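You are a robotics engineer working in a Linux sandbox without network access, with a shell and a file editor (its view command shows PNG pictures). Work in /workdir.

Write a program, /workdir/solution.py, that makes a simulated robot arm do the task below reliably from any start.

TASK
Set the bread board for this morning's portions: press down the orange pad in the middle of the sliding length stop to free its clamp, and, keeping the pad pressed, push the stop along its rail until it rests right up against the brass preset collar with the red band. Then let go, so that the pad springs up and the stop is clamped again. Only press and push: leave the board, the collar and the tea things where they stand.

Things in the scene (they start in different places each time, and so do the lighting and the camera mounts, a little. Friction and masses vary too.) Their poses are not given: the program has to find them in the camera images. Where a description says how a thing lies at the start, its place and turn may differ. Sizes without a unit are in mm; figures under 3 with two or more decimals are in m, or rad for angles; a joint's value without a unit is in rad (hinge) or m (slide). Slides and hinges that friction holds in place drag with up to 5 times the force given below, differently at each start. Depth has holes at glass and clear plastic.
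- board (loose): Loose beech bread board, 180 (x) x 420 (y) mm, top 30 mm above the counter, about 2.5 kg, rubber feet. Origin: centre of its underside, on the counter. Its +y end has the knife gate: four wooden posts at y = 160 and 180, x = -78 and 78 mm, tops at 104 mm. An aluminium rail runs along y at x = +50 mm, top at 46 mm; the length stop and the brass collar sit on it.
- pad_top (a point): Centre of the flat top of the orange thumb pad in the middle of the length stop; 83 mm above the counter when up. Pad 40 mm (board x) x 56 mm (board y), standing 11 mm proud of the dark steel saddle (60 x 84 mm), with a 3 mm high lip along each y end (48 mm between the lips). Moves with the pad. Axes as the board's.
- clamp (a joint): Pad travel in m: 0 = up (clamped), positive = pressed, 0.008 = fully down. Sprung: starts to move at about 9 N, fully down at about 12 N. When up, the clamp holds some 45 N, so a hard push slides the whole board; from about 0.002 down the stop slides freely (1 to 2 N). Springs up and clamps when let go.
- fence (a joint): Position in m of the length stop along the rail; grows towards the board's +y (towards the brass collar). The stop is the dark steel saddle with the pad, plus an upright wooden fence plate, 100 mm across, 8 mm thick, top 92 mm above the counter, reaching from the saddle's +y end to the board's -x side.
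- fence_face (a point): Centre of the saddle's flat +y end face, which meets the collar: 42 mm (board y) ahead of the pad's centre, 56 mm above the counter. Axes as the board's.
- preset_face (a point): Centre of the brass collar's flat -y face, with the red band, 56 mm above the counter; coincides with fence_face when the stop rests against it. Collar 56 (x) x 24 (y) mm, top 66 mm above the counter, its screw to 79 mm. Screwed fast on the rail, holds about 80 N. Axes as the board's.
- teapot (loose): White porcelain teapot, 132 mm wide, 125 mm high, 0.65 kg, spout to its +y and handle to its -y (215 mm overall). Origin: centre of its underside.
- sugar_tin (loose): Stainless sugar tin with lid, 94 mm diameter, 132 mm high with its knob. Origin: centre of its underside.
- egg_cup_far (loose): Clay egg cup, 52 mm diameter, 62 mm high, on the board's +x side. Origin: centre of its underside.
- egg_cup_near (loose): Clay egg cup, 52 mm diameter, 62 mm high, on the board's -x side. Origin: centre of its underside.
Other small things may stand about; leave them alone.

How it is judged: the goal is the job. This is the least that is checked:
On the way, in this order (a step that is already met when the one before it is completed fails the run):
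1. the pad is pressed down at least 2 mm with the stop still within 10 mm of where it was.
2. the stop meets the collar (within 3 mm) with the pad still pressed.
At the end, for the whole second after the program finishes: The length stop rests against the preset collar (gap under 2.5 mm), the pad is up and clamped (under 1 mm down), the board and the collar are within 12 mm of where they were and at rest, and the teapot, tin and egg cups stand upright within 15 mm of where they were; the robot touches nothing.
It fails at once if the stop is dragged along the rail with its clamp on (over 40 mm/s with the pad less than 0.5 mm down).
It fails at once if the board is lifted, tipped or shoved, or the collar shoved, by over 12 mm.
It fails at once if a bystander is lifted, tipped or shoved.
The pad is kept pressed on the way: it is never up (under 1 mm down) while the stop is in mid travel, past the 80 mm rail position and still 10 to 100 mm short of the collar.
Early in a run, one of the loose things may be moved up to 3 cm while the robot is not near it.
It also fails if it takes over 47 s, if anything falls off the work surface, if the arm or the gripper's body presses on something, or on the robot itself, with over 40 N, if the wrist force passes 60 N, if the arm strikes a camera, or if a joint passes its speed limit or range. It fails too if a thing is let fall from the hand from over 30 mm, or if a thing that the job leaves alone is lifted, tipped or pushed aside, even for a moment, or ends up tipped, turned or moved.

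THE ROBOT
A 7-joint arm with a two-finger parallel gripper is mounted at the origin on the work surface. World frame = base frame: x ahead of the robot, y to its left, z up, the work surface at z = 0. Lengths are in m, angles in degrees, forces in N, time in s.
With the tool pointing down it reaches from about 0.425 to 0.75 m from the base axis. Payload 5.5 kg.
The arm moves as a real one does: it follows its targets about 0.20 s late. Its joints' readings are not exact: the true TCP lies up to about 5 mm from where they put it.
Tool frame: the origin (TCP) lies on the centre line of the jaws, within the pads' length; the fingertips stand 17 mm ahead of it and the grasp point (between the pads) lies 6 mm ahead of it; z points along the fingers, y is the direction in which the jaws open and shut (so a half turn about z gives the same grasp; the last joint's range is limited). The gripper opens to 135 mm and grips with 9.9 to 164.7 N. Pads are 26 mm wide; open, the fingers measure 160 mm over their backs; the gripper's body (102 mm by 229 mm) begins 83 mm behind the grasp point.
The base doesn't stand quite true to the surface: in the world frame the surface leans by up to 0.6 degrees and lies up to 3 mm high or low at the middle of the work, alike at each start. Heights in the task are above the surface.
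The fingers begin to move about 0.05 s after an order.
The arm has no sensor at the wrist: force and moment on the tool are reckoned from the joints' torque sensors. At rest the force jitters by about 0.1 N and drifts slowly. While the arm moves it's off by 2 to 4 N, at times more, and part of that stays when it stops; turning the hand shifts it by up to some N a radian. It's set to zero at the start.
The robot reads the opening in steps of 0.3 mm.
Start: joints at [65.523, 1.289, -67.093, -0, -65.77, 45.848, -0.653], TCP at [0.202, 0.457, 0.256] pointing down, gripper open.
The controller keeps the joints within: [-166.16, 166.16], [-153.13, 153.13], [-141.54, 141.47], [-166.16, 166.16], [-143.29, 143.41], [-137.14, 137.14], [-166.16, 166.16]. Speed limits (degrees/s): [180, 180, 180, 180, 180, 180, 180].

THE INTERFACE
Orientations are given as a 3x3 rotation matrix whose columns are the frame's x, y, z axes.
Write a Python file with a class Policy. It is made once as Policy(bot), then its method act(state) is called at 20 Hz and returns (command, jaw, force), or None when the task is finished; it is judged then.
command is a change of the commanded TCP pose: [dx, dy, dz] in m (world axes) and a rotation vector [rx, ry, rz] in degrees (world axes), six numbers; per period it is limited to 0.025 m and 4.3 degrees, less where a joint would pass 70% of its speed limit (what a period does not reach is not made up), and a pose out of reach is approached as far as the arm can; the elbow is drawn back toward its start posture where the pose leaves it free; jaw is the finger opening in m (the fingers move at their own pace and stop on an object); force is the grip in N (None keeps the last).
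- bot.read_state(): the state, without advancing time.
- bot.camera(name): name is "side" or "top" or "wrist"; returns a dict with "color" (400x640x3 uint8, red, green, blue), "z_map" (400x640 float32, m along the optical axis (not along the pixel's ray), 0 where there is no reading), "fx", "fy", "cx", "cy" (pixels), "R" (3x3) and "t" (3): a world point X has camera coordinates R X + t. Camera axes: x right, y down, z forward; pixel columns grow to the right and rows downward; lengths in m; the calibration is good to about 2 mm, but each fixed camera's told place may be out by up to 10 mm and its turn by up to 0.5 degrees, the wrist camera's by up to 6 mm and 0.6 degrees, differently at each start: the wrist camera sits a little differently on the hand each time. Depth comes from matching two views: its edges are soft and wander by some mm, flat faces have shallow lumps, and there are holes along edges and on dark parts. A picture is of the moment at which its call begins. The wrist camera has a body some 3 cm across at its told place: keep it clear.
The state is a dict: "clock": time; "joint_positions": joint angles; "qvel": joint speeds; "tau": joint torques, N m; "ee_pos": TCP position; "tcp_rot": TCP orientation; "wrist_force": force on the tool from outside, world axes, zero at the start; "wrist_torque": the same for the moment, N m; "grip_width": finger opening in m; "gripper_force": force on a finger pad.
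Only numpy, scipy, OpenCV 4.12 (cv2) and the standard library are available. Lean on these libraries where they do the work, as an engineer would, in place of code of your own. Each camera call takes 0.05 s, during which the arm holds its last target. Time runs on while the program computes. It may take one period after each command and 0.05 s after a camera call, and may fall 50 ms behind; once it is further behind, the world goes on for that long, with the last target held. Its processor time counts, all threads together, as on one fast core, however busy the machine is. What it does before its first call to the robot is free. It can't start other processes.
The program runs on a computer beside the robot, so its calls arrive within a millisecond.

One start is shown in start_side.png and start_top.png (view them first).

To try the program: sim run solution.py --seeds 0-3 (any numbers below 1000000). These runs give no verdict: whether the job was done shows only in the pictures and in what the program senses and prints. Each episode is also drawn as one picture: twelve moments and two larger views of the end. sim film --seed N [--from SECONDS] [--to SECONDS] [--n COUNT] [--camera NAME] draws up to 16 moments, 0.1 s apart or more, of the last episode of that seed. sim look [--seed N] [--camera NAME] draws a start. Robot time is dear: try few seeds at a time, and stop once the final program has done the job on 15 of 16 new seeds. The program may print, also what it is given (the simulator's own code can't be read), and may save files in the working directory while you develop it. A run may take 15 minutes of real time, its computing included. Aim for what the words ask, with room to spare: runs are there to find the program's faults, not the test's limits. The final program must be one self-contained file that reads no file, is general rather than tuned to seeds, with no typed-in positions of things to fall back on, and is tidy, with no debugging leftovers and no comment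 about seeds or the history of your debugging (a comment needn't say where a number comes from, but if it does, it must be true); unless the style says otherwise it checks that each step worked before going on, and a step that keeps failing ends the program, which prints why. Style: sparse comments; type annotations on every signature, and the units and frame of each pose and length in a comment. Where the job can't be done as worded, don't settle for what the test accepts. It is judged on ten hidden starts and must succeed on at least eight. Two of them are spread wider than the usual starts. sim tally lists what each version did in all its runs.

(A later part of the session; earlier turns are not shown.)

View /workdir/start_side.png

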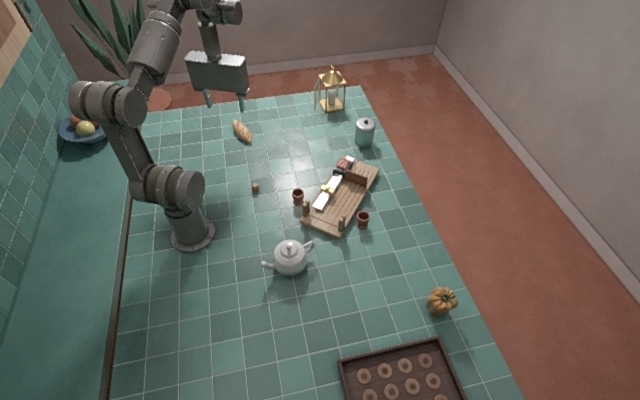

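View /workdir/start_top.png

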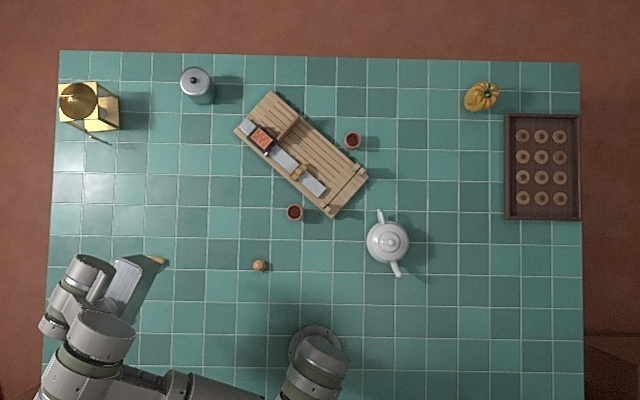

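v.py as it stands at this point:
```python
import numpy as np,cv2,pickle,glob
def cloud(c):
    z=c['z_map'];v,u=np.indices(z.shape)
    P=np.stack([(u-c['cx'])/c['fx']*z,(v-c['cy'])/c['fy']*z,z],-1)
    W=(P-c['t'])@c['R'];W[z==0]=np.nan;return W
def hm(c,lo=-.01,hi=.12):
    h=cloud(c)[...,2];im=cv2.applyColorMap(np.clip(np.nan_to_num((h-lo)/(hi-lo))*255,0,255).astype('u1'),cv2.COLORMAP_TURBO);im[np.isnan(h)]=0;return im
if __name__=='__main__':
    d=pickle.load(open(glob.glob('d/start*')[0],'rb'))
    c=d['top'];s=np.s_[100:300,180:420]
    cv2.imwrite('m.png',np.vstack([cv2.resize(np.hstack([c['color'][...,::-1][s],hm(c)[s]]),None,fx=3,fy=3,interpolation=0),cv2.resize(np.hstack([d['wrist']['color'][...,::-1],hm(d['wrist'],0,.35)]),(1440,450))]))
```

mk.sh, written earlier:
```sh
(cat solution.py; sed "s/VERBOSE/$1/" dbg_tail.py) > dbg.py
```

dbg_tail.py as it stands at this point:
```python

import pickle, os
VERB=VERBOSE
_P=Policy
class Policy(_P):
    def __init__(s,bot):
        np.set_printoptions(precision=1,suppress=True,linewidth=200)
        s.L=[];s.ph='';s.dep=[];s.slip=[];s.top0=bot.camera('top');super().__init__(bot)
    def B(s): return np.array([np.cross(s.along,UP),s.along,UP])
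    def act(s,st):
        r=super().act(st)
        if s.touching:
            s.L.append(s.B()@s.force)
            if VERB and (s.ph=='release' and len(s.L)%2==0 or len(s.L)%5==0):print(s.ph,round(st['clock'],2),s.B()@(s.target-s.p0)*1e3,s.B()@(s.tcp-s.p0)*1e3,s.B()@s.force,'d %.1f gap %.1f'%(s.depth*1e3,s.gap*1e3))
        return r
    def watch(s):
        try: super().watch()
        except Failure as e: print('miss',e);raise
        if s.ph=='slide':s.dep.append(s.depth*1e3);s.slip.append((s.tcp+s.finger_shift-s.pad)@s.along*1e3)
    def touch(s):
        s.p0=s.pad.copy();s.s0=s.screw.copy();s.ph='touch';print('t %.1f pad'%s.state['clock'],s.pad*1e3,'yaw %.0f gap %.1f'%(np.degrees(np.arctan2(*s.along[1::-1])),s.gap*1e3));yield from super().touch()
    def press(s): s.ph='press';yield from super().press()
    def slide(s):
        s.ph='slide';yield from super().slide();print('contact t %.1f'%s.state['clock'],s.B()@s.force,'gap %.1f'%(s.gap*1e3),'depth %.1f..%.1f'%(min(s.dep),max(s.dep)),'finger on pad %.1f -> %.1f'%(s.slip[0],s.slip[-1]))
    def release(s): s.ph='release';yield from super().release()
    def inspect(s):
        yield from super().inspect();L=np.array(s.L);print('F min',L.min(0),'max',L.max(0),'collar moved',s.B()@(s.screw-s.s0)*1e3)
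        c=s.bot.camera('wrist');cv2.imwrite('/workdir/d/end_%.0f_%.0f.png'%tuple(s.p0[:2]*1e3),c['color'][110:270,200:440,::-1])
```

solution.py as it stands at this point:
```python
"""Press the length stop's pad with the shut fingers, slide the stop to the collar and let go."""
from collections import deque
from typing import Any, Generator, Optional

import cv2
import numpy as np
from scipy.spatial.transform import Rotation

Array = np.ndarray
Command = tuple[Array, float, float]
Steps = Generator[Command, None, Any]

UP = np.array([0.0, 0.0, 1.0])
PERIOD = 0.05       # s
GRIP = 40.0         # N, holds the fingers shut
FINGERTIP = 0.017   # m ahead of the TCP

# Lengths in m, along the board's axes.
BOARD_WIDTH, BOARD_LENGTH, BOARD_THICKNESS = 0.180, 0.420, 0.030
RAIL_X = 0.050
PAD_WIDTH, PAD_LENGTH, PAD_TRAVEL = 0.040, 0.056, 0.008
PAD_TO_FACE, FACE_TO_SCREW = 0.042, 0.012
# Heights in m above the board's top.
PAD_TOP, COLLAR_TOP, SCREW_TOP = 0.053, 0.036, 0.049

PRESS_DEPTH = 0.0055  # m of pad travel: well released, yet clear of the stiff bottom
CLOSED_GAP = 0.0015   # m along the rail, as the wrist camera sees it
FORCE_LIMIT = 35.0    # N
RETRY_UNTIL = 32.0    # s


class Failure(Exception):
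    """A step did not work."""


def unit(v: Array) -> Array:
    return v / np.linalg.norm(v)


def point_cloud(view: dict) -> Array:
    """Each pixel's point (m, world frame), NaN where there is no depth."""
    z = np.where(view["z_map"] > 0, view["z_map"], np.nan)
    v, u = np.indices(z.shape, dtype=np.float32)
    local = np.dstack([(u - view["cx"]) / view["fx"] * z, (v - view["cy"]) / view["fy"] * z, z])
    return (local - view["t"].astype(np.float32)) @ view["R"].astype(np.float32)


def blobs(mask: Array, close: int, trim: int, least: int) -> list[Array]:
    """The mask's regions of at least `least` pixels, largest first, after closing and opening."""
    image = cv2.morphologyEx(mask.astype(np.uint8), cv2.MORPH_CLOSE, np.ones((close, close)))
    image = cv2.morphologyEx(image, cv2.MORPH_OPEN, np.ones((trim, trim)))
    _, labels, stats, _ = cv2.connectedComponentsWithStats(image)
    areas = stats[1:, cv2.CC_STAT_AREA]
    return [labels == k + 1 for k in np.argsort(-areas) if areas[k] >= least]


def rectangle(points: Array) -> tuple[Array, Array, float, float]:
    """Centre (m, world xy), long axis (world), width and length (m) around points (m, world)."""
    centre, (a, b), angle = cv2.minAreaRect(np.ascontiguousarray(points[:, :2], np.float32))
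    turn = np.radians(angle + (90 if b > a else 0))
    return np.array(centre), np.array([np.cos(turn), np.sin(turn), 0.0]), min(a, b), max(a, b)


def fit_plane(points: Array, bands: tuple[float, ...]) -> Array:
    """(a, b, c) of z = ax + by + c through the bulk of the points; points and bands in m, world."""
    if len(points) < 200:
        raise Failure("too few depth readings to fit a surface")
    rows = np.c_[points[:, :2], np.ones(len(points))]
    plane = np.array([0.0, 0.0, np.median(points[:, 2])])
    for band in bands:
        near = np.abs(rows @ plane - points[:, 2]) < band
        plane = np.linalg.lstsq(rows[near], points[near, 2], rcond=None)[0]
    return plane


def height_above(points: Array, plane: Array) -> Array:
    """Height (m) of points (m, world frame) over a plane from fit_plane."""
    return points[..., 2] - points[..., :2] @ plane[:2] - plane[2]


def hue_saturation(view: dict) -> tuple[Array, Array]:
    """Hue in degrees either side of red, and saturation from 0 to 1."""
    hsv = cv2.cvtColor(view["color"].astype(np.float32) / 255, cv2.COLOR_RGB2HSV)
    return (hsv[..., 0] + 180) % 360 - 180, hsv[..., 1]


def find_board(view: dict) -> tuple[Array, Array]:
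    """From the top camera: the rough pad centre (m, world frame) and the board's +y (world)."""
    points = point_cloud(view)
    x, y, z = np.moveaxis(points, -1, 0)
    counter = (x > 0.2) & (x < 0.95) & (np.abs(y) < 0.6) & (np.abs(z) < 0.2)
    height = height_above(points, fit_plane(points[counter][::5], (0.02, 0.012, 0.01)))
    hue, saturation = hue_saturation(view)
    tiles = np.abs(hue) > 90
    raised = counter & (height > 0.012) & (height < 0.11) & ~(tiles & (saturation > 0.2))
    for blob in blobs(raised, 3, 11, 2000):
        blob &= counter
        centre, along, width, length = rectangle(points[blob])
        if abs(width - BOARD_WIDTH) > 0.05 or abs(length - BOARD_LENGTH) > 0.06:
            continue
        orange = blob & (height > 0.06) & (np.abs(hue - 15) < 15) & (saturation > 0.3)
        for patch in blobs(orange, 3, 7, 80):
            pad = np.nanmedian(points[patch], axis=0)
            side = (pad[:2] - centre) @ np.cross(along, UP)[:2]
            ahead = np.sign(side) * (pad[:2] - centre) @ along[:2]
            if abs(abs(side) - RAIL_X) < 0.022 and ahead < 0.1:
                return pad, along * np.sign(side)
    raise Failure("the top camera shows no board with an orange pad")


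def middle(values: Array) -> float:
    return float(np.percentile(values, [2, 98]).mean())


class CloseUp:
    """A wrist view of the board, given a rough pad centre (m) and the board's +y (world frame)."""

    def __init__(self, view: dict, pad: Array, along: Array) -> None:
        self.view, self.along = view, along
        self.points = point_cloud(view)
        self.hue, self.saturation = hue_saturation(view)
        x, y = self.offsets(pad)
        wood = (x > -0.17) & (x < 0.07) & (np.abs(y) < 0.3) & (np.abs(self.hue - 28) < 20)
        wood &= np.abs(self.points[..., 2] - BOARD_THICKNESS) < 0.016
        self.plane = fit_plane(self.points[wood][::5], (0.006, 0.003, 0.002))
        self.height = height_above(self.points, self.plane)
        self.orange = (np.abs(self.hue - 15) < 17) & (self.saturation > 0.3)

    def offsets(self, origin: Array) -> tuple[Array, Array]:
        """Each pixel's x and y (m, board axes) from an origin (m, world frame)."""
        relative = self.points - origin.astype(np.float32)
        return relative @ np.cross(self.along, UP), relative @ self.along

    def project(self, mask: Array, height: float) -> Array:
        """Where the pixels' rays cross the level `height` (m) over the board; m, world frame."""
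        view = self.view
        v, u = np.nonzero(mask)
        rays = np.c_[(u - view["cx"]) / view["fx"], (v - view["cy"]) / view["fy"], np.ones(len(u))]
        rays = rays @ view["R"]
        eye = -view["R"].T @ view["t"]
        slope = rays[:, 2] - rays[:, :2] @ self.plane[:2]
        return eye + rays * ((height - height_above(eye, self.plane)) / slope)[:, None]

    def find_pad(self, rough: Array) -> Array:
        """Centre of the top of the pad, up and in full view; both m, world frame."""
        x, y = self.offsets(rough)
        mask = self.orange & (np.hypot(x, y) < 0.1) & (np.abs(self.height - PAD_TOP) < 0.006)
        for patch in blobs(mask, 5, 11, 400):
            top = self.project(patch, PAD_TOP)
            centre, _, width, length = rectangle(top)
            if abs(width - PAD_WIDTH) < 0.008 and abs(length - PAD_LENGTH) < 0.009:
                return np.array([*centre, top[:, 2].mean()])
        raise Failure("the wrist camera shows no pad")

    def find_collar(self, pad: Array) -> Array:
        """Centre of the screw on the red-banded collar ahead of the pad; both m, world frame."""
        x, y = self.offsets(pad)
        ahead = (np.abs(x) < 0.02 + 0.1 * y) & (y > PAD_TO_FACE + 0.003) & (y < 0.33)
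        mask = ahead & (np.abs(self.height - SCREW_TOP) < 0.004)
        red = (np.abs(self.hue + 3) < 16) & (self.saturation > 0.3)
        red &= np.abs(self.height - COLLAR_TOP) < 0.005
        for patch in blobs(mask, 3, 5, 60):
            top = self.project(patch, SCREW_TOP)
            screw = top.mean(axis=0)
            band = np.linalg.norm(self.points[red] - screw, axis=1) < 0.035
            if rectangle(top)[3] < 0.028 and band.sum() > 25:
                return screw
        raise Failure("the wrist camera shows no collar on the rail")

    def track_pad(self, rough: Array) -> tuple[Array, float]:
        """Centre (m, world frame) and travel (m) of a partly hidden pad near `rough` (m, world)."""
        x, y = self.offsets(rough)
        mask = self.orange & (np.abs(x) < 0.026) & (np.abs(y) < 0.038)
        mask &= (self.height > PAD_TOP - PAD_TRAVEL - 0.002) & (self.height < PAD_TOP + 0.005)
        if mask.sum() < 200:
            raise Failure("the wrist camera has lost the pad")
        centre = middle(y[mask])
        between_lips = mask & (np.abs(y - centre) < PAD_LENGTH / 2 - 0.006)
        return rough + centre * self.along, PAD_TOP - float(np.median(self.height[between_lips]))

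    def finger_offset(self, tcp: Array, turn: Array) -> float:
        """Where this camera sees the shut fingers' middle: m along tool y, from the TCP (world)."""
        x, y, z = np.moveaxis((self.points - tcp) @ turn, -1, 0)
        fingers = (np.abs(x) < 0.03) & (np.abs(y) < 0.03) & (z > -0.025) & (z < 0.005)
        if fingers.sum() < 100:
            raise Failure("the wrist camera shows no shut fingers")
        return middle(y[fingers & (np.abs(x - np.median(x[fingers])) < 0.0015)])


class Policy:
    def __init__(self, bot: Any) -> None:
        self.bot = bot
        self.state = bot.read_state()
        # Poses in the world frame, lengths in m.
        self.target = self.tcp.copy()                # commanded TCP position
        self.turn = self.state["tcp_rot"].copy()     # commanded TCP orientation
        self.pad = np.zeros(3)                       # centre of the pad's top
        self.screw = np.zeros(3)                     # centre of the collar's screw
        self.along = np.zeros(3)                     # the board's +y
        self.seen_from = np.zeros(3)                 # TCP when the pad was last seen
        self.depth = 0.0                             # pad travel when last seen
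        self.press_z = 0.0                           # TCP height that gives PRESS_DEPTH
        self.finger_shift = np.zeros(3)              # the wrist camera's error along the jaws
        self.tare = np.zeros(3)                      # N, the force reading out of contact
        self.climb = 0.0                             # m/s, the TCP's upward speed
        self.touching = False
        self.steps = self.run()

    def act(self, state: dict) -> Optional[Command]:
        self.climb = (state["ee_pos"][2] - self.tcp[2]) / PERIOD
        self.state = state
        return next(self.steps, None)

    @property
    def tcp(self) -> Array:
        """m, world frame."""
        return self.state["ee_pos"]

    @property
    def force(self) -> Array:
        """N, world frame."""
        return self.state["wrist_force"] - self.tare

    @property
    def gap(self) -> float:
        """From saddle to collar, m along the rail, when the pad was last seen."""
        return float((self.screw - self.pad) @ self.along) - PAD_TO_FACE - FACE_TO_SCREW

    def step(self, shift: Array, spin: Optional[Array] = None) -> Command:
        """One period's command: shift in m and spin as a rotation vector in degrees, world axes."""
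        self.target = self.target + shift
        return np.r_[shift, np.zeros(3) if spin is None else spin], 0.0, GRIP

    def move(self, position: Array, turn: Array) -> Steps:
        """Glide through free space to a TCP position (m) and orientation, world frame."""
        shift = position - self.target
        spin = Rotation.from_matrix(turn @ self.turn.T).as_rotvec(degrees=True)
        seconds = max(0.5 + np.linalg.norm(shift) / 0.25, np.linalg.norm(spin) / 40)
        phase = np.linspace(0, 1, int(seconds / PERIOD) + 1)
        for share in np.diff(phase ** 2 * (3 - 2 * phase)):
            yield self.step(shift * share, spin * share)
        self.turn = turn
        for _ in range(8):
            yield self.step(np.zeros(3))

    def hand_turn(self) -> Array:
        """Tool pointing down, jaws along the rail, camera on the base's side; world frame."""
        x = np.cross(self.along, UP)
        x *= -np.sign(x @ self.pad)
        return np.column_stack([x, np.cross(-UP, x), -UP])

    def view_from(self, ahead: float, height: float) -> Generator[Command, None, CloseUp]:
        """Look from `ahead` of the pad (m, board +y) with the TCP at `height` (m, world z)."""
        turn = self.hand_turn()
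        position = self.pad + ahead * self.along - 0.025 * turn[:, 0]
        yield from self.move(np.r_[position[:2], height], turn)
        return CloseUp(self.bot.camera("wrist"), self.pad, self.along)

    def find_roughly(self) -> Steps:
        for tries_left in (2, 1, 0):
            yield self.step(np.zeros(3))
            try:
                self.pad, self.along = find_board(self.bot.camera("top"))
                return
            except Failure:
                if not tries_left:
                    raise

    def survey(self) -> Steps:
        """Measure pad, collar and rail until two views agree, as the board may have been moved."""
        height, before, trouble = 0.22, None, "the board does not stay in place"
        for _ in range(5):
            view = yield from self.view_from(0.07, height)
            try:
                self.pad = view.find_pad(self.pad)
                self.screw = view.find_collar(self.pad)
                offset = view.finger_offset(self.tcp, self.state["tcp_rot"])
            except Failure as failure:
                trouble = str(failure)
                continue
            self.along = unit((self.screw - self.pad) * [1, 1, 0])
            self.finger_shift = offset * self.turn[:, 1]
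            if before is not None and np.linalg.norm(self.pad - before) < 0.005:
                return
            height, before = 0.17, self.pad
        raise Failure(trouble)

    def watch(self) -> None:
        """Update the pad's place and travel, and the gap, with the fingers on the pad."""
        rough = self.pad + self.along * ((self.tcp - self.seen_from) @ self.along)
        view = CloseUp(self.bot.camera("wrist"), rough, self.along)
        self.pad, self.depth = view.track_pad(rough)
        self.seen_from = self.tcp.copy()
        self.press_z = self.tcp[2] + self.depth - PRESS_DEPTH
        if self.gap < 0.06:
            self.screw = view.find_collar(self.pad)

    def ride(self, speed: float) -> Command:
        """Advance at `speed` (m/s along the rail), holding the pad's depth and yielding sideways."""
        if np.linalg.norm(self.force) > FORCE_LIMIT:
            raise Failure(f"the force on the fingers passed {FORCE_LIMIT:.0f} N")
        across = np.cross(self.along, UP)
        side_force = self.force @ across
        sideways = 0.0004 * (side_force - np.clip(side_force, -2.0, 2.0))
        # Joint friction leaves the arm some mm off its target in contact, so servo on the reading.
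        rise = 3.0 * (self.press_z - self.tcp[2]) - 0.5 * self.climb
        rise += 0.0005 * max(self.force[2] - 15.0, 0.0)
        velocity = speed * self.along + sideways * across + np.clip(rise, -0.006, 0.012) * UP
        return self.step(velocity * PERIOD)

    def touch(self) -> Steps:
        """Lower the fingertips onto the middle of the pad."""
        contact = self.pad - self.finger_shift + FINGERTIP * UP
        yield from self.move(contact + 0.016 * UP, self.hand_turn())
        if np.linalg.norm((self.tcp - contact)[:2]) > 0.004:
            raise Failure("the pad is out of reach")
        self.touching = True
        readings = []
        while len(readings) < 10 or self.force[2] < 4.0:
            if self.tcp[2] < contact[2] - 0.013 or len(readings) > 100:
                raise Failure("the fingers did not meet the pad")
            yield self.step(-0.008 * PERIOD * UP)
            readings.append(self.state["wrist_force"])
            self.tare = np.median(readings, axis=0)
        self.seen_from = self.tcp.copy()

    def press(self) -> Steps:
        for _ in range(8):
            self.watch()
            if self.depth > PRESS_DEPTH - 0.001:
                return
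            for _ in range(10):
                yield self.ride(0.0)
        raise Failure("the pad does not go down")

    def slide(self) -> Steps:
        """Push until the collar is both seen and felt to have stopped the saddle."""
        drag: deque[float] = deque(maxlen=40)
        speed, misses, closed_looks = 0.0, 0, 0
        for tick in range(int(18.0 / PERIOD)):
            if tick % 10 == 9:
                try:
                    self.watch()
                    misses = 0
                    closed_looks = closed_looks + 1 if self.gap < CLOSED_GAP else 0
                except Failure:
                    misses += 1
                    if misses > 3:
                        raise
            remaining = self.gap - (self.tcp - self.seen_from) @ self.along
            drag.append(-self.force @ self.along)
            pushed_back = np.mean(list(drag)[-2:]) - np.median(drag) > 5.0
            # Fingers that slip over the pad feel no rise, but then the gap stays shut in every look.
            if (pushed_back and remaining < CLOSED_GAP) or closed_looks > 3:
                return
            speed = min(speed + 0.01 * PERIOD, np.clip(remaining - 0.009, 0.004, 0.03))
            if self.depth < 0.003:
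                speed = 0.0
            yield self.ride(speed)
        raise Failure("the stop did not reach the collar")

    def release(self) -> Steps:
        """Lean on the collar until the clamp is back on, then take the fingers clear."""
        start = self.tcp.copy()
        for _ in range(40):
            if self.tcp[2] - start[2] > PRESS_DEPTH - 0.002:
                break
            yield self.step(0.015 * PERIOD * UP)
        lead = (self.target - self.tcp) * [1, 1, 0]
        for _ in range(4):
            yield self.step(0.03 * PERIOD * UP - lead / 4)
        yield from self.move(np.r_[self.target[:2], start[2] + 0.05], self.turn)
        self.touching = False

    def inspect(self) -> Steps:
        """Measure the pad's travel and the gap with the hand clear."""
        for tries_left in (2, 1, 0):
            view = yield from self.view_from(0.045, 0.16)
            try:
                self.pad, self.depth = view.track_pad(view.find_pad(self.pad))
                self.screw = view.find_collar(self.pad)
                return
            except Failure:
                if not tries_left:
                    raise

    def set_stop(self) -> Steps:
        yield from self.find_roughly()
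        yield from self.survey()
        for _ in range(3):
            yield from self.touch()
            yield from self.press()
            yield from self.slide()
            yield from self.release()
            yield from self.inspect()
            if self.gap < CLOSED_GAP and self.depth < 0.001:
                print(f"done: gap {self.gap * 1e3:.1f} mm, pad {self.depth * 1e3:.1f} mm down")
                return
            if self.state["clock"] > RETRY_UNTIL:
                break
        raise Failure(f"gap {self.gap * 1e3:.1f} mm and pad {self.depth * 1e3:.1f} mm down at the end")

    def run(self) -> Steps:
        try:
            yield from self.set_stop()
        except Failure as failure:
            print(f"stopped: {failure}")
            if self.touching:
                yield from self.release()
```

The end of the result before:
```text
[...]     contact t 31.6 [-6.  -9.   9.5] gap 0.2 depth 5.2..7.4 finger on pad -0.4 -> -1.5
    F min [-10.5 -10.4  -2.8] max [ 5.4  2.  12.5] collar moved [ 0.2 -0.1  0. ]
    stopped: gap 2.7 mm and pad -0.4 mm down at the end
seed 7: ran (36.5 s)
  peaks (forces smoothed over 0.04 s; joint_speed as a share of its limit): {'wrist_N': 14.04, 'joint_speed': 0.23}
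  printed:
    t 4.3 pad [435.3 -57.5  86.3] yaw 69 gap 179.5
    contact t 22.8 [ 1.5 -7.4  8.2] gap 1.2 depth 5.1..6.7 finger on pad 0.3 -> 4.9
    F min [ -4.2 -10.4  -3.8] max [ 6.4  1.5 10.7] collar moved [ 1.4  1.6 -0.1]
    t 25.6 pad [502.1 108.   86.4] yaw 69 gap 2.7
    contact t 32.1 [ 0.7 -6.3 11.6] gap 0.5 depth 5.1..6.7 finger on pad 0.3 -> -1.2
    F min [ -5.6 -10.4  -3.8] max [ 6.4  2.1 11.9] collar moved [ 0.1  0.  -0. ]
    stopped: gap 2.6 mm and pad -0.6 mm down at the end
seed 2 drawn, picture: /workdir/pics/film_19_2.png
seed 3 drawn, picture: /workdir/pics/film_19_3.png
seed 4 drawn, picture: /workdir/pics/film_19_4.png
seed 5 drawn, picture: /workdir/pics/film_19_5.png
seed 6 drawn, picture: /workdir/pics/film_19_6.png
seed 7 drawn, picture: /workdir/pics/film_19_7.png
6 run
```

```bash
cd /workdir; python3 -c "
from v import *
f=sorted(glob.glob('d/end*'));print(f)
r=[cv2.resize(cv2.imread(x)[10:140,:200],None,fx=3.2,fy=3.2,interpolation=cv2.INTER_CUBIC) for x in f[:9]]
cv2.imwrite('m.png',np.vstack([np.hstack(r[i:i+3]) for i in (0,3,6)]))"
```

View /workdir/m.png

View /workdir/pics/film_19_4.png

```text
['d/end_435_-57.png', 'd/end_494_-37.png', 'd/end_502_108.png', 'd/end_537_105.png', 'd/end_582_-106.png', 'd/end_607_-186.png', 'd/end_608_-194.png', 'd/end_618_1.png', 'd/end_644_-146.png', 'd/end_653_-1.png', 'd/end_655_-60.png', 'd/end_676_-87.png']
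```

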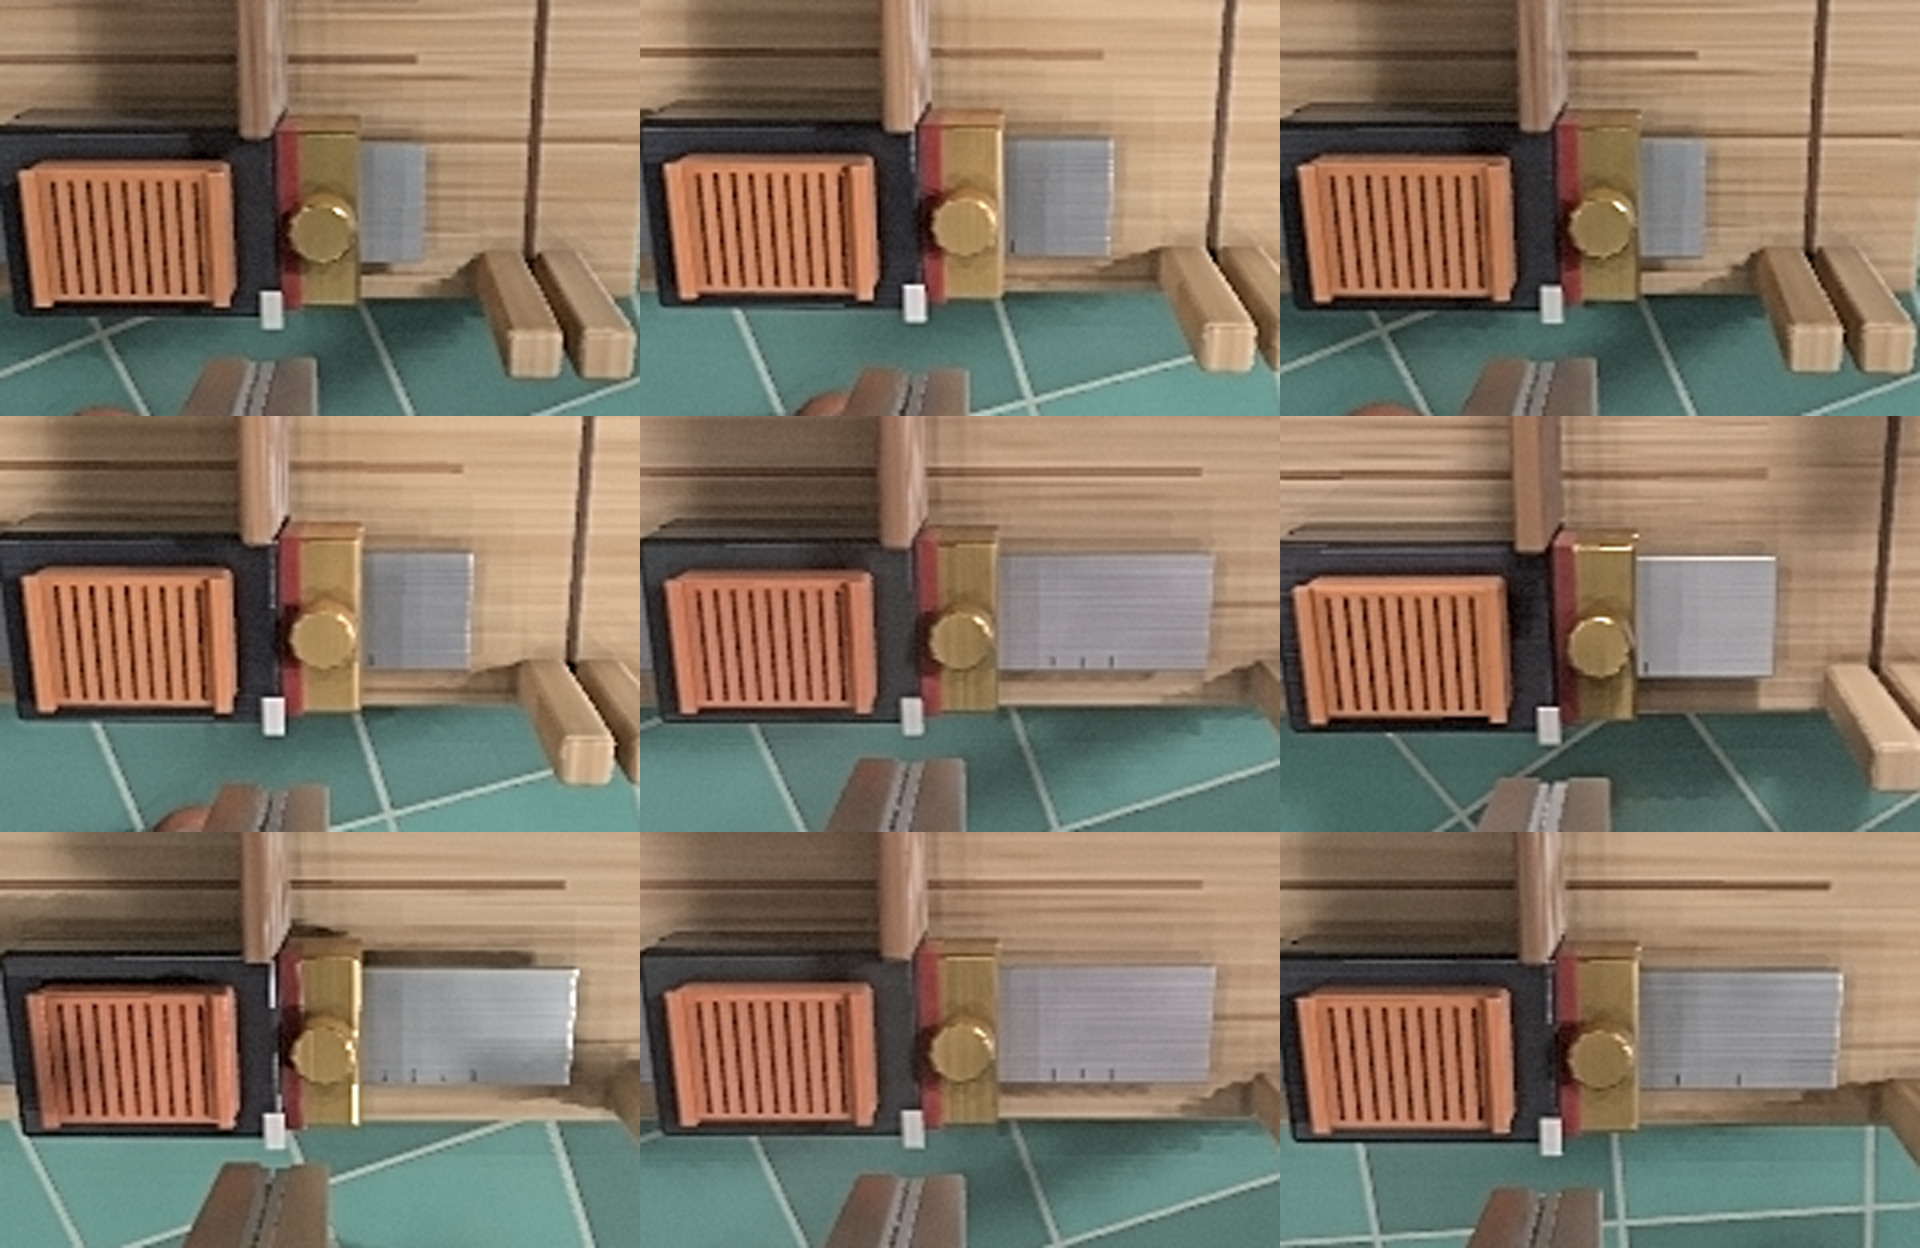

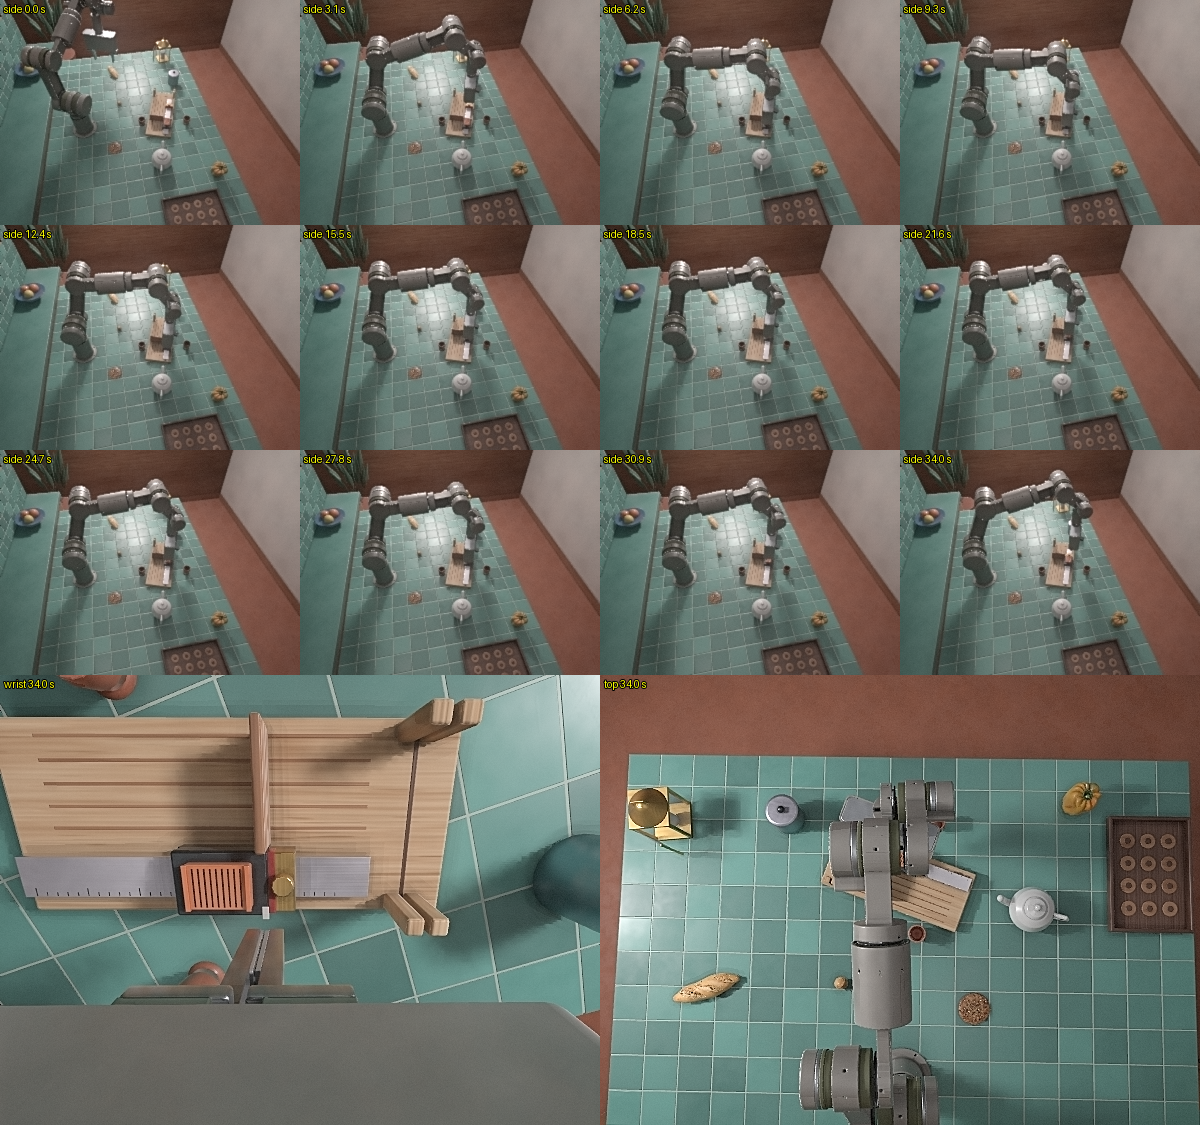

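```bash
cd /workdir; cat solution.py > exp.py; cat >> exp.py <<'E'
import pickle
_P=Policy
class Policy(_P):
    def set_stop(s):
        V=[]
        yield from s.find_roughly()
        yield from s.survey()
        yield from s.touch()
        yield from s.press()
        yield from s.slide()
        V.append((s.bot.camera('wrist'),s.pad.copy(),s.along.copy()))
        yield from s.release()
        for a in (-.03,0,.03,.06,.09):
            v=yield from s.view_from(a,.16)
            V.append((v.view,s.pad.copy(),s.along.copy()))
        pickle.dump(V,open('/workdir/d/g_%.0f.pkl'%(s.pad[0]*1e3),'wb'))
E
sim run exp.py --seeds 0,4 ; cat > c.py <<'E'
from solution import *
import pickle,glob
np.set_printoptions(precision=1,suppress=True,linewidth=200)
rows=[]
for f in sorted(glob.glob('d/g_*')):
    print(f);r=[]
    for v,p,u in pickle.load(open(f,'rb')):
        c=CloseUp(v,p,u);q,d=c.track_pad(p);s=c.find_collar(q);eye=-v['R'].T@v['t']
        x,y=c.offsets(q);Y=lambda P:(P-p)@u*1e3
        m=c.orange&(abs(x)<.024)&(abs(y)<.038)&(c.height>.043)&(c.height<.058)
        pc=np.percentile(Y(c.project(m,PAD_TOP+.003-d)),[1,99])
        red=(abs(c.hue+3)<16)&(c.saturation>.3)&(abs(x)<.025)&(y>.03)&(y<.07)
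        rc=np.percentile(Y(c.project(red,COLLAR_TOP)),[5,50,95])
        br=(abs(c.hue-42)<15)&(c.saturation>.3)&(abs(x)<.022)&(abs(x)>.012)&(y>.04)&(y<.08)&(c.height>.02)
        bc=np.percentile(Y(c.project(br,COLLAR_TOP)),[3,50,97])
        print('eye %.0f pad3d %.1f screw %.1f'%(Y(eye),Y(q),Y(s)),'padcol',pc,'%.1f'%pc.mean(),'red',rc,'brass',bc,'depth %.1f'%(d*1e3))
        uv=(v['R']@(q+.02*u)+v['t']);a,b=int(uv[0]/uv[2]*v['fx']+v['cx']),int(uv[1]/uv[2]*v['fy']+v['cy'])
        im=v['color'][...,::-1].copy();im2=im.copy();im2[m]=(0,255,0);im2[red]=(255,0,0);im2[br]=(0,255,255)
        r.append(cv2.resize(np.vstack([im[b-50:b+50,a-80:a+80],im2[b-50:b+50,a-80:a+80]]),None,fx=2,fy=2,interpolation=0))
    rows.append(np.hstack(r))
cv2.imwrite('m.png',np.vstack(rows))
E
python3 c.py
```

View /workdir/m.png

```text
seed 0: ran (30.95 s)
  peaks (forces smoothed over 0.04 s; joint_speed as a share of its limit): {'wrist_N': 13.92, 'joint_speed': 0.2}
seed 4: ran (29.1 s)
  peaks (forces smoothed over 0.04 s; joint_speed as a share of its limit): {'wrist_N': 13.34, 'joint_speed': 0.22}
seed 0 drawn, picture: /workdir/pics/film_21_0.png
seed 4 drawn, picture: /workdir/pics/film_21_4.png
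2 run
d/g_575.pkl
eye -21 pad3d -0.1 screw 53.1 padcol [-29.2  27.9] -0.6 red [41.9 44.4 46.3] brass [48.5 55.8 65.5] depth 5.5
eye -54 pad3d 1.3 screw 53.5 padcol [-30.1  28.7] -0.7 red [42.1 44.7 46.8] brass [49.3 56.8 65.3] depth -0.5
eye -25 pad3d 0.9 screw 53.2 padcol [-28.4  29. ] 0.3 red [39.6 44.2 46.7] brass [49.4 57.2 65.5] depth -0.5
eye 5 pad3d -0.4 screw 54.4 padcol [-29.1  28.4] -0.3 red [31.4 43.9 46.6] brass [49.1 57.5 65.5] depth -0.5
eye 35 pad3d -0.7 screw 53.8 padcol [-29.1  29. ] -0.0 red [30.3 43.9 46.7] brass [49.2 57.2 65.6] depth -0.4
eye 65 pad3d -1.4 screw 54.7 padcol [-29.1  30.2] 0.6 red [30.3 43.4 46.4] brass [49.2 57.7 65.3] depth -0.4
d/g_618.pkl
eye 28 pad3d 0.2 screw 55.3 padcol [-28.   30.2] 1.1 red [42.2 45.2 47.9] brass [50.7 58.  65.7] depth 5.5
eye -5 pad3d 0.6 screw 55.4 padcol [-28.8  29.9] 0.5 red [42.3 44.9 47.4] brass [50.2 57.5 65. ] depth -0.7
eye 24 pad3d -0.3 screw 55.1 padcol [-28.9  30.1] 0.6 red [41.5 44.3 47.3] brass [50.2 58.  65.4] depth -0.7
eye 55 pad3d -1.3 screw 56.1 padcol [-28.7  30.4] 0.9 red [40.8 43.8 46.8] brass [49.8 57.6 65.4] depth -0.6
eye 85 pad3d -1.8 screw 56.0 padcol [-29.   31.4] 1.2 red [40.8 43.8 46.9] brass [50.  58.3 65.8] depth -0.5
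eye 114 pad3d -1.6 screw 55.8 padcol [-28.3  32.8] 2.2 red [40.7 43.7 46.7] brass [49.6 58.3 67.2] depth -0.7
```

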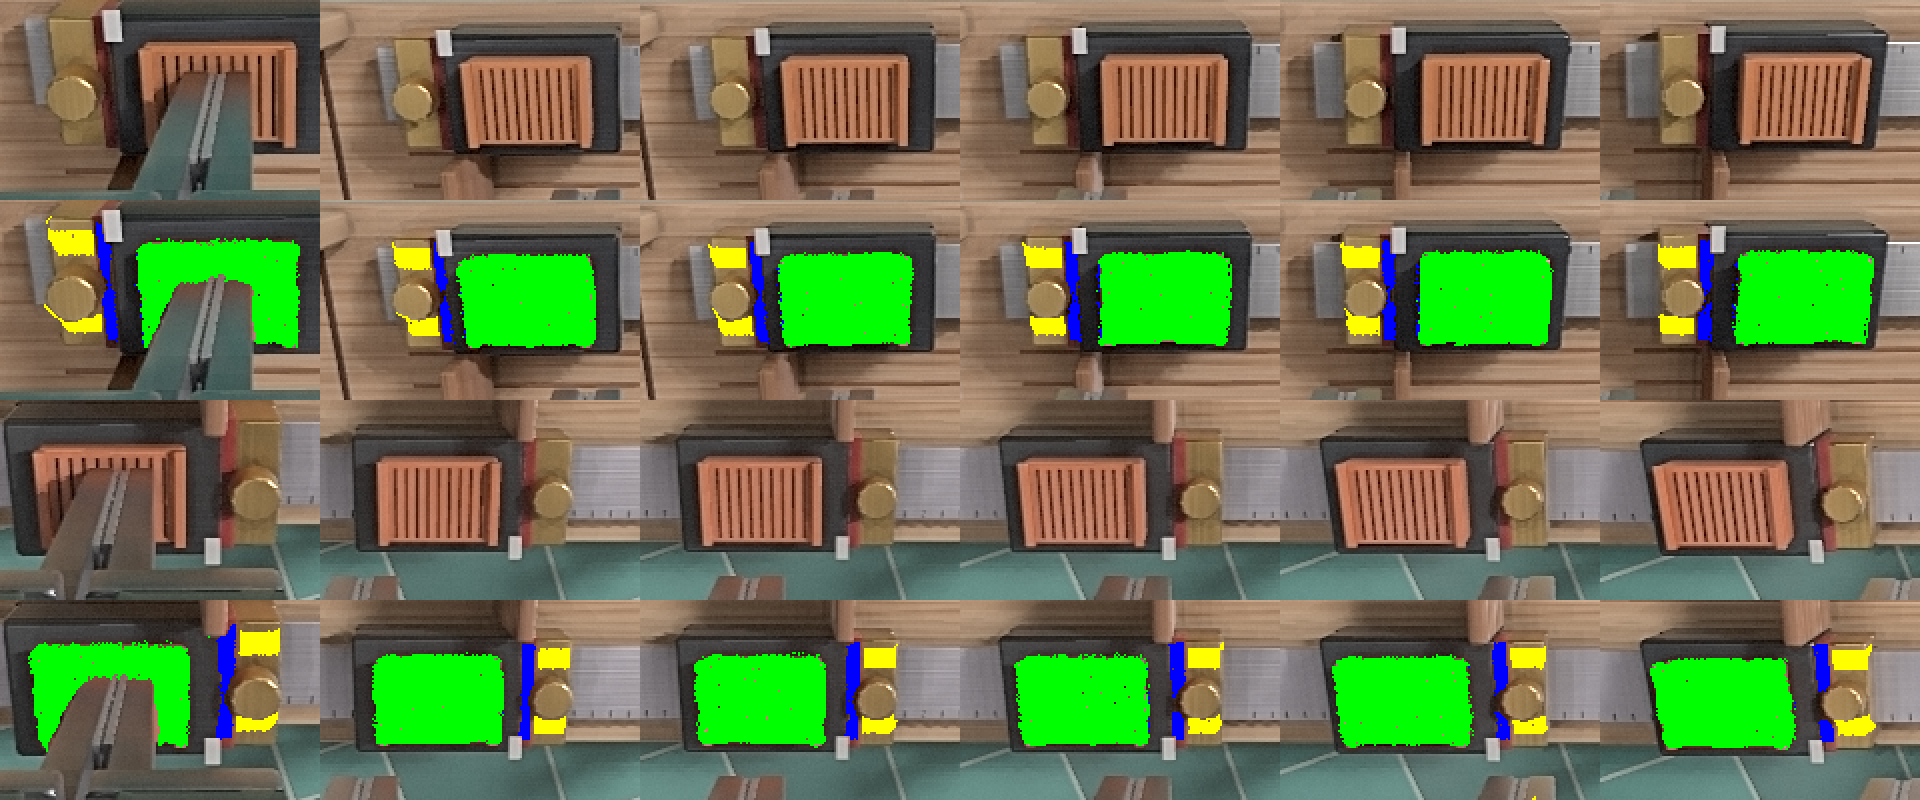

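```bash
cd /workdir; python3 - <<'E'
s=open('solution.py').read()
old=s[s.index("        centre = middle(y[mask])"):s.index("    def finger_offset")]
s=s.replace(old,'''        between_lips = mask & (np.abs(y - middle(y[mask])) < PAD_LENGTH / 2 - 0.006)
        level = float(np.median(self.height[between_lips]))
        # Depth is soft at edges, so the ends come from the lips' outline in colour.
        centre = middle((self.project(mask, level + LIP_HEIGHT) - rough) @ self.along)
        return rough + centre * self.along, PAD_TOP - level

''')
s=s.replace("PAD_WIDTH, PAD_LENGTH, PAD_TRAVEL = 0.040, 0.056, 0.008","PAD_WIDTH, PAD_LENGTH, PAD_TRAVEL, LIP_HEIGHT = 0.040, 0.056, 0.008, 0.003")
s=s.replace("CLOSED_GAP = 0.0015 ","CLOSED_GAP = 0.0018 ")
old=s[s.index("    def slide"):s.index("    def release")]
s=s.replace(old,'''    def slide(self) -> Steps:
        """Push until the collar is both seen and felt to have stopped the saddle."""
        drag: deque[float] = deque(maxlen=40)
        speed, misses = 0.0, 0
        arrival = None  # the TCP's place along the rail (m) when the gap should shut
        for tick in range(int(22.0 / PERIOD)):
            if tick % 10 == 9:
                try:
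                    self.watch()
                    misses = 0
                except Failure:
                    misses += 1
                    if misses > 3:
                        raise
                if arrival is None and self.gap < 0.004:
                    arrival = self.seen_from @ self.along + self.gap
            remaining = self.gap - (self.tcp - self.seen_from) @ self.along
            drag.append(-self.force @ self.along)
            rise = np.mean(list(drag)[-2:]) - np.median(drag)
            felt = (rise > 5.0 and remaining < CLOSED_GAP) or (rise > 10.0 and remaining < 0.005)
            # Fingers that slip over the pad feel little rise; they overrun instead.
            if felt or (arrival is not None and self.tcp @ self.along > arrival + 0.004):
                return
            speed = min(speed + 0.01 * PERIOD, np.clip(remaining - 0.007, 0.004, 0.03))
            if self.depth < 0.003:
                speed = 0.0
            yield self.ride(speed)
        raise Failure("the stop did not reach the collar")

''')
open('solution.py','w').write(s)
E
cat solution.py > exp.py; cat >> exp.py <<'E'
_P=Policy
class Policy(_P):
    def slide(s):
        yield from super().slide()
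        np.set_printoptions(precision=1,suppress=True)
        s0=s.screw.copy()
        for i in range(140):
            if i%5==0:
                s.watch();print('F %.1f Fz %.1f finger %.1f depth %.1f z %.1f gap %.1f collar %.1f'%(-s.force@s.along,s.force[2],(s.tcp+s.finger_shift-s.pad)@s.along*1e3,s.depth*1e3,s.tcp[2]*1e3,s.gap*1e3,(s.screw-s0)@s.along*1e3))
                if (s.screw-s0)@s.along>.003:break
            if -s.force@s.along>22:break
            yield s.ride(.004)
E
sim run exp.py --seeds 3-4
```

```text
seed 3: ran (30.95 s)
  peaks (forces smoothed over 0.04 s; joint_speed as a share of its limit): {'wrist_N': 22.23, 'joint_speed': 0.21}
  printed:
    F 7.6 Fz 10.2 finger 3.5 depth 5.2 z 94.3 gap 0.9 collar 0.2
    F 8.4 Fz 10.1 finger 4.2 depth 5.2 z 94.3 gap 0.4 collar -0.2
    F 7.6 Fz 9.8 finger 5.1 depth 5.2 z 94.3 gap 0.4 collar -0.1
    F 6.9 Fz 9.5 finger 6.2 depth 5.2 z 94.3 gap 0.6 collar -0.0
    F 8.2 Fz 9.5 finger 7.2 depth 5.2 z 94.3 gap 0.5 collar -0.1
    F 7.7 Fz 9.5 finger 8.4 depth 6.0 z 93.4 gap 0.8 collar -0.0
    F 7.7 Fz 9.8 finger 9.3 depth 5.8 z 93.7 gap 1.0 collar 0.2
    F 6.9 Fz 9.9 finger 10.2 depth 5.5 z 93.9 gap 0.9 collar 0.2
    F 8.1 Fz 9.7 finger 11.3 depth 5.5 z 94.0 gap 1.1 collar 0.4
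    F 11.0 Fz 8.8 finger 11.9 depth 5.5 z 94.0 gap 0.7 collar 0.0
    F 15.6 Fz 8.9 finger 12.2 depth 5.6 z 93.9 gap 1.0 collar 0.2
    F 17.9 Fz 8.4 finger 12.1 depth 5.6 z 93.9 gap 0.7 collar 0.1
    F 18.1 Fz 9.9 finger 12.2 depth 5.5 z 93.9 gap 0.8 collar 0.9
    F 17.2 Fz 8.4 finger 12.2 depth 5.4 z 94.0 gap 0.7 collar 1.8
    F 16.7 Fz 8.5 finger 12.2 depth 5.6 z 94.0 gap 0.7 collar 2.8
    F 18.8 Fz 8.6 finger 12.3 depth 5.5 z 94.0 gap 1.3 collar 4.3
    done: gap -0.1 mm, pad -1.1 mm down
seed 4: ran (28.25 s)
  peaks (forces smoothed over 0.04 s; joint_speed as a share of its limit): {'wrist_N': 21.11, 'joint_speed': 0.22}
  printed:
    F 7.7 Fz 8.6 finger 3.3 depth 5.4 z 94.5 gap 0.1 collar 0.2
    F 7.3 Fz 9.6 finger 4.5 depth 5.5 z 94.5 gap 0.3 collar 0.1
    F 8.9 Fz 9.5 finger 5.6 depth 5.4 z 94.5 gap 0.2 collar -0.1
    F 8.8 Fz 10.5 finger 6.6 depth 5.4 z 94.5 gap 0.3 collar 0.0
    F 9.2 Fz 9.7 finger 7.4 depth 5.5 z 94.4 gap 0.3 collar 0.2
    F 7.6 Fz 11.5 finger 8.2 depth 5.6 z 94.4 gap 0.2 collar 0.3
    F 7.6 Fz 10.4 finger 9.5 depth 5.5 z 94.4 gap 0.4 collar 0.2
    F 7.0 Fz 10.1 finger 10.4 depth 5.6 z 94.4 gap 0.4 collar 0.3
    F 8.0 Fz 9.7 finger 11.2 depth 5.6 z 94.5 gap 0.3 collar 0.5
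    F 10.9 Fz 9.0 finger 11.9 depth 5.6 z 94.5 gap 0.2 collar 0.4
    F 16.3 Fz 9.8 finger 12.2 depth 5.6 z 94.4 gap 0.8 collar 0.9
    F 17.1 Fz 10.2 finger 12.2 depth 5.5 z 94.4 gap 0.3 collar 1.1
    F 18.5 Fz 9.3 finger 12.2 depth 5.6 z 94.4 gap 0.5 collar 2.3
    F 18.2 Fz 9.6 finger 12.3 depth 5.5 z 94.4 gap 0.7 collar 3.4
    done: gap 1.1 mm, pad -0.5 mm down
seed 3 drawn, picture: /workdir/pics/film_23_3.png
seed 4 drawn, picture: /workdir/pics/film_23_4.png
2 run
```

```bash
cd /workdir; python3 - <<'E'
s=open('solution.py').read()
old=s[s.index("    for blob in blobs(raised"):s.index('    raise Failure("the top camera')]
s=s.replace(old,'''    orange = (np.abs(height - BOARD_THICKNESS - PAD_TOP) < 0.025) & (np.abs(hue - 15) < 15)
    orange &= saturation > 0.3
    pads = [np.nanmedian(points[patch], axis=0) for patch in blobs(orange & counter, 3, 7, 80)]
    for blob in blobs(raised, 5, 17, 2000):
        centre, along, width, length = rectangle(points[blob & counter])
        if abs(width - BOARD_WIDTH) > 0.05 or abs(length - BOARD_LENGTH) > 0.06:
            continue
        for pad in pads:
            side = (pad[:2] - centre) @ np.cross(along, UP)[:2]
            ahead = np.sign(side) * (pad[:2] - centre) @ along[:2]
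            if abs(abs(side) - RAIL_X) < 0.025 and -BOARD_LENGTH / 2 < ahead < 0.1:
                return pad, along * np.sign(side)
''')
old=s[s.index("    def slide"):s.index("    def release")]
s=s.replace(old,'''    def slide(self) -> Steps:
        """Push until the collar is both seen and felt to have stopped the saddle."""
        drag: deque[float] = deque(maxlen=40)
        speed, misses = 0.0, 0
        tcp_end = screw_end = np.inf  # where each should be when the gap shuts; m along the rail
        for tick in range(int(22.0 / PERIOD)):
            if tick % 10 == 9:
                try:
                    self.watch()
                    misses = 0
                except Failure:
                    misses += 1
                    if misses > 3:
                        raise
                if np.isinf(tcp_end) and self.gap < 0.004:
                    tcp_end = self.seen_from @ self.along + self.gap
                    screw_end = self.screw @ self.along
            remaining = self.gap - (self.tcp - self.seen_from) @ self.along
            drag.append(-self.force @ self.along)
            rise = np.mean(list(drag)[-2:]) - np.median(drag)
            felt = (rise > 5.0 and remaining < CLOSED_GAP) or (rise > 10.0 and remaining < 0.005)
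            # The force may barely rise if the fingers slip on the pad or the board gives way.
            slipping = self.gap < CLOSED_GAP and self.tcp @ self.along > tcp_end + 0.004
            giving_way = self.screw @ self.along > screw_end + 0.0025
            if felt or slipping or giving_way:
                return
            speed = min(speed + 0.01 * PERIOD, np.clip(remaining - 0.007, 0.004, 0.03))
            if self.depth < 0.003:
                speed = 0.0
            yield self.ride(speed)
        raise Failure("the stop did not reach the collar")

''')
open('solution.py','w').write(s)
t=open('dbg_tail.py').read()
t=t.replace("s.p0=s.pad.copy();","pickle.dump((s.top0,s.pad,s.along),open('/workdir/d/top_%.0f_%.0f.pkl'%tuple(s.pad[:2]*1e3),'wb'));s.p0=s.pad.copy();")
open('dbg_tail.py','w').write(t)
E
python3 -c "
from solution import *
import glob,pickle
for f in glob.glob('d/p_*'):print(f,find_board(pickle.load(open(f,'rb'))['top']))"
sh mk.sh 0; rm d/end*; sim run dbg.py --seeds 100-107 | grep -v drawn
```

```text
d/p_502_-36.pkl (array([ 0.49939966, -0.03711665,  0.08782898], dtype=float32), array([0.27499704, 0.96144507, 0.        ]))
d/p_525_124.pkl (array([0.5250926 , 0.12669325, 0.07307056], dtype=float32), array([ 0.03555241, -0.99936781, -0.        ]))
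d/p_646_-157.pkl (array([ 0.64529425, -0.15659189,  0.086933  ], dtype=float32), array([0.07657328, 0.99706396, 0.        ]))
d/p_648_97.pkl (array([0.64793074, 0.09826361, 0.08458261], dtype=float32), array([-0.4074563 , -0.91322471, -0.        ]))
seed 100: ran (23.8 s)
  peaks (forces smoothed over 0.04 s; joint_speed as a share of its limit): {'wrist_N': 13.86, 'joint_speed': 0.22}
  printed:
    t 4.7 pad [541.6  46.5  84.4] yaw -66 gap 119.3
    contact t 19.6 [ -1.3 -10.2   9.6] gap -0.1 depth 5.3..7.3 finger on pad -2.0 -> -1.9
    F min [ -2.8 -10.8  -2.1] max [ 5.   1.9 12. ] collar moved [0.1 0.1 0.4]
    done: gap -0.2 mm, pad -0.7 mm down
seed 101: ran (26.8 s)
  peaks (forces smoothed over 0.04 s; joint_speed as a share of its limit): {'wrist_N': 13.43, 'joint_speed': 0.18}
  printed:
    t 4.3 pad [630.4 203.4  86.7] yaw -131 gap 184.8
    contact t 22.3 [ 5.1 -8.  10.3] gap -0.3 depth 5.3..8.0 finger on pad -0.9 -> -0.4
    F min [-9.2 -9.4 -2.2] max [ 6.   1.7 13. ] collar moved [ 2.8  1.7 -0.3]
    done: gap 0.3 mm, pad -0.6 mm down
seed 102: ran (23.8 s)
  peaks (forces smoothed over 0.04 s; joint_speed as a share of its limit): {'wrist_N': 13.47, 'joint_speed': 0.23}
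  printed:
    t 4.4 pad [446.  -80.4  78.2] yaw 81 gap 120.3
    contact t 19.6 [ 1.5 -7.6 10. ] gap 0.6 depth 5.4..6.9 finger on pad 0.1 -> 4.8
    F min [-4.  -9.9 -3. ] max [ 6.2  2.1 11.4] collar moved [ 1.3  0.9 -0.4]
    done: gap 1.0 mm, pad -0.4 mm down
seed 103: ran (21.95 s)
  peaks (forces smoothed over 0.04 s; joint_speed as a share of its limit): {'wrist_N': 13.62, 'joint_speed': 0.2}
  printed:
    t 4.2 pad [540.  153.4  83.9] yaw -79 gap 75.6
    contact t 17.5 [ -2.6 -10.7   8.6] gap -0.0 depth 5.2..6.9 finger on pad -1.7 -> -1.4
    F min [ -6.3 -10.7  -1.9] max [ 7.9  1.9 11.5] collar moved [-0.5  0.3  0.1]
    done: gap -0.9 mm, pad -0.5 mm down
seed 104: ran (25.65 s)
  peaks (forces smoothed over 0.04 s; joint_speed as a share of its limit): {'wrist_N': 13.27, 'joint_speed': 0.22}
  printed:
    t 4.4 pad [501.  -38.5  87.2] yaw 64 gap 163.3
    contact t 21.4 [ 2.3 -8.  10.1] gap -0.1 depth 5.4..6.9 finger on pad 0.7 -> 0.7
    F min [-7.5 -9.  -2.3] max [ 2.5  2.2 11.2] collar moved [ 0.8  2.  -0.6]
    done: gap 0.3 mm, pad -0.2 mm down
seed 105: ran (25.25 s)
  peaks (forces smoothed over 0.04 s; joint_speed as a share of its limit): {'wrist_N': 14.15, 'joint_speed': 0.19}
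  printed:
    t 4.5 pad [669.9  30.9  85.9] yaw 139 gap 107.6
    contact t 20.7 [  0.4 -10.1   8.2] gap 0.1 depth 5.3..7.7 finger on pad 0.3 -> 4.8
    F min [ -2.2 -10.5  -1.3] max [ 4.1  2.8 13.9] collar moved [ 0.1  1.9 -0.1]
    done: gap 0.4 mm, pad -0.3 mm down
seed 106: ran (22.0 s)
  peaks (forces smoothed over 0.04 s; joint_speed as a share of its limit): {'wrist_N': 13.31, 'joint_speed': 0.21}
  printed:
    t 4.2 pad [542.6 173.4  84.8] yaw -120 gap 74.1
    contact t 17.5 [ 3.7 -8.5  9.6] gap 0.1 depth 5.4..7.3 finger on pad 0.1 -> 0.0
    F min [-7.3 -9.5 -2.3] max [ 4.   2.9 11.6] collar moved [ 0.4  0.5 -0.3]
    done: gap 0.3 mm, pad -0.8 mm down
seed 107: ran (24.15 s)
  peaks (forces smoothed over 0.04 s; joint_speed as a share of its limit): {'wrist_N': 13.32, 'joint_speed': 0.19}
  printed:
    t 4.3 pad [616.  222.7  84.7] yaw -112 gap 89.7
    contact t 19.6 [ 0.3 -7.6  8.2] gap -0.9 depth 5.4..7.4 finger on pad 0.6 -> 3.6
    F min [-3.2 -8.7 -1.8] max [ 3.6  3.5 12.2] collar moved [ 1.2  1.4 -0.6]
    done: gap -0.2 mm, pad -0.0 mm down
8 run
```

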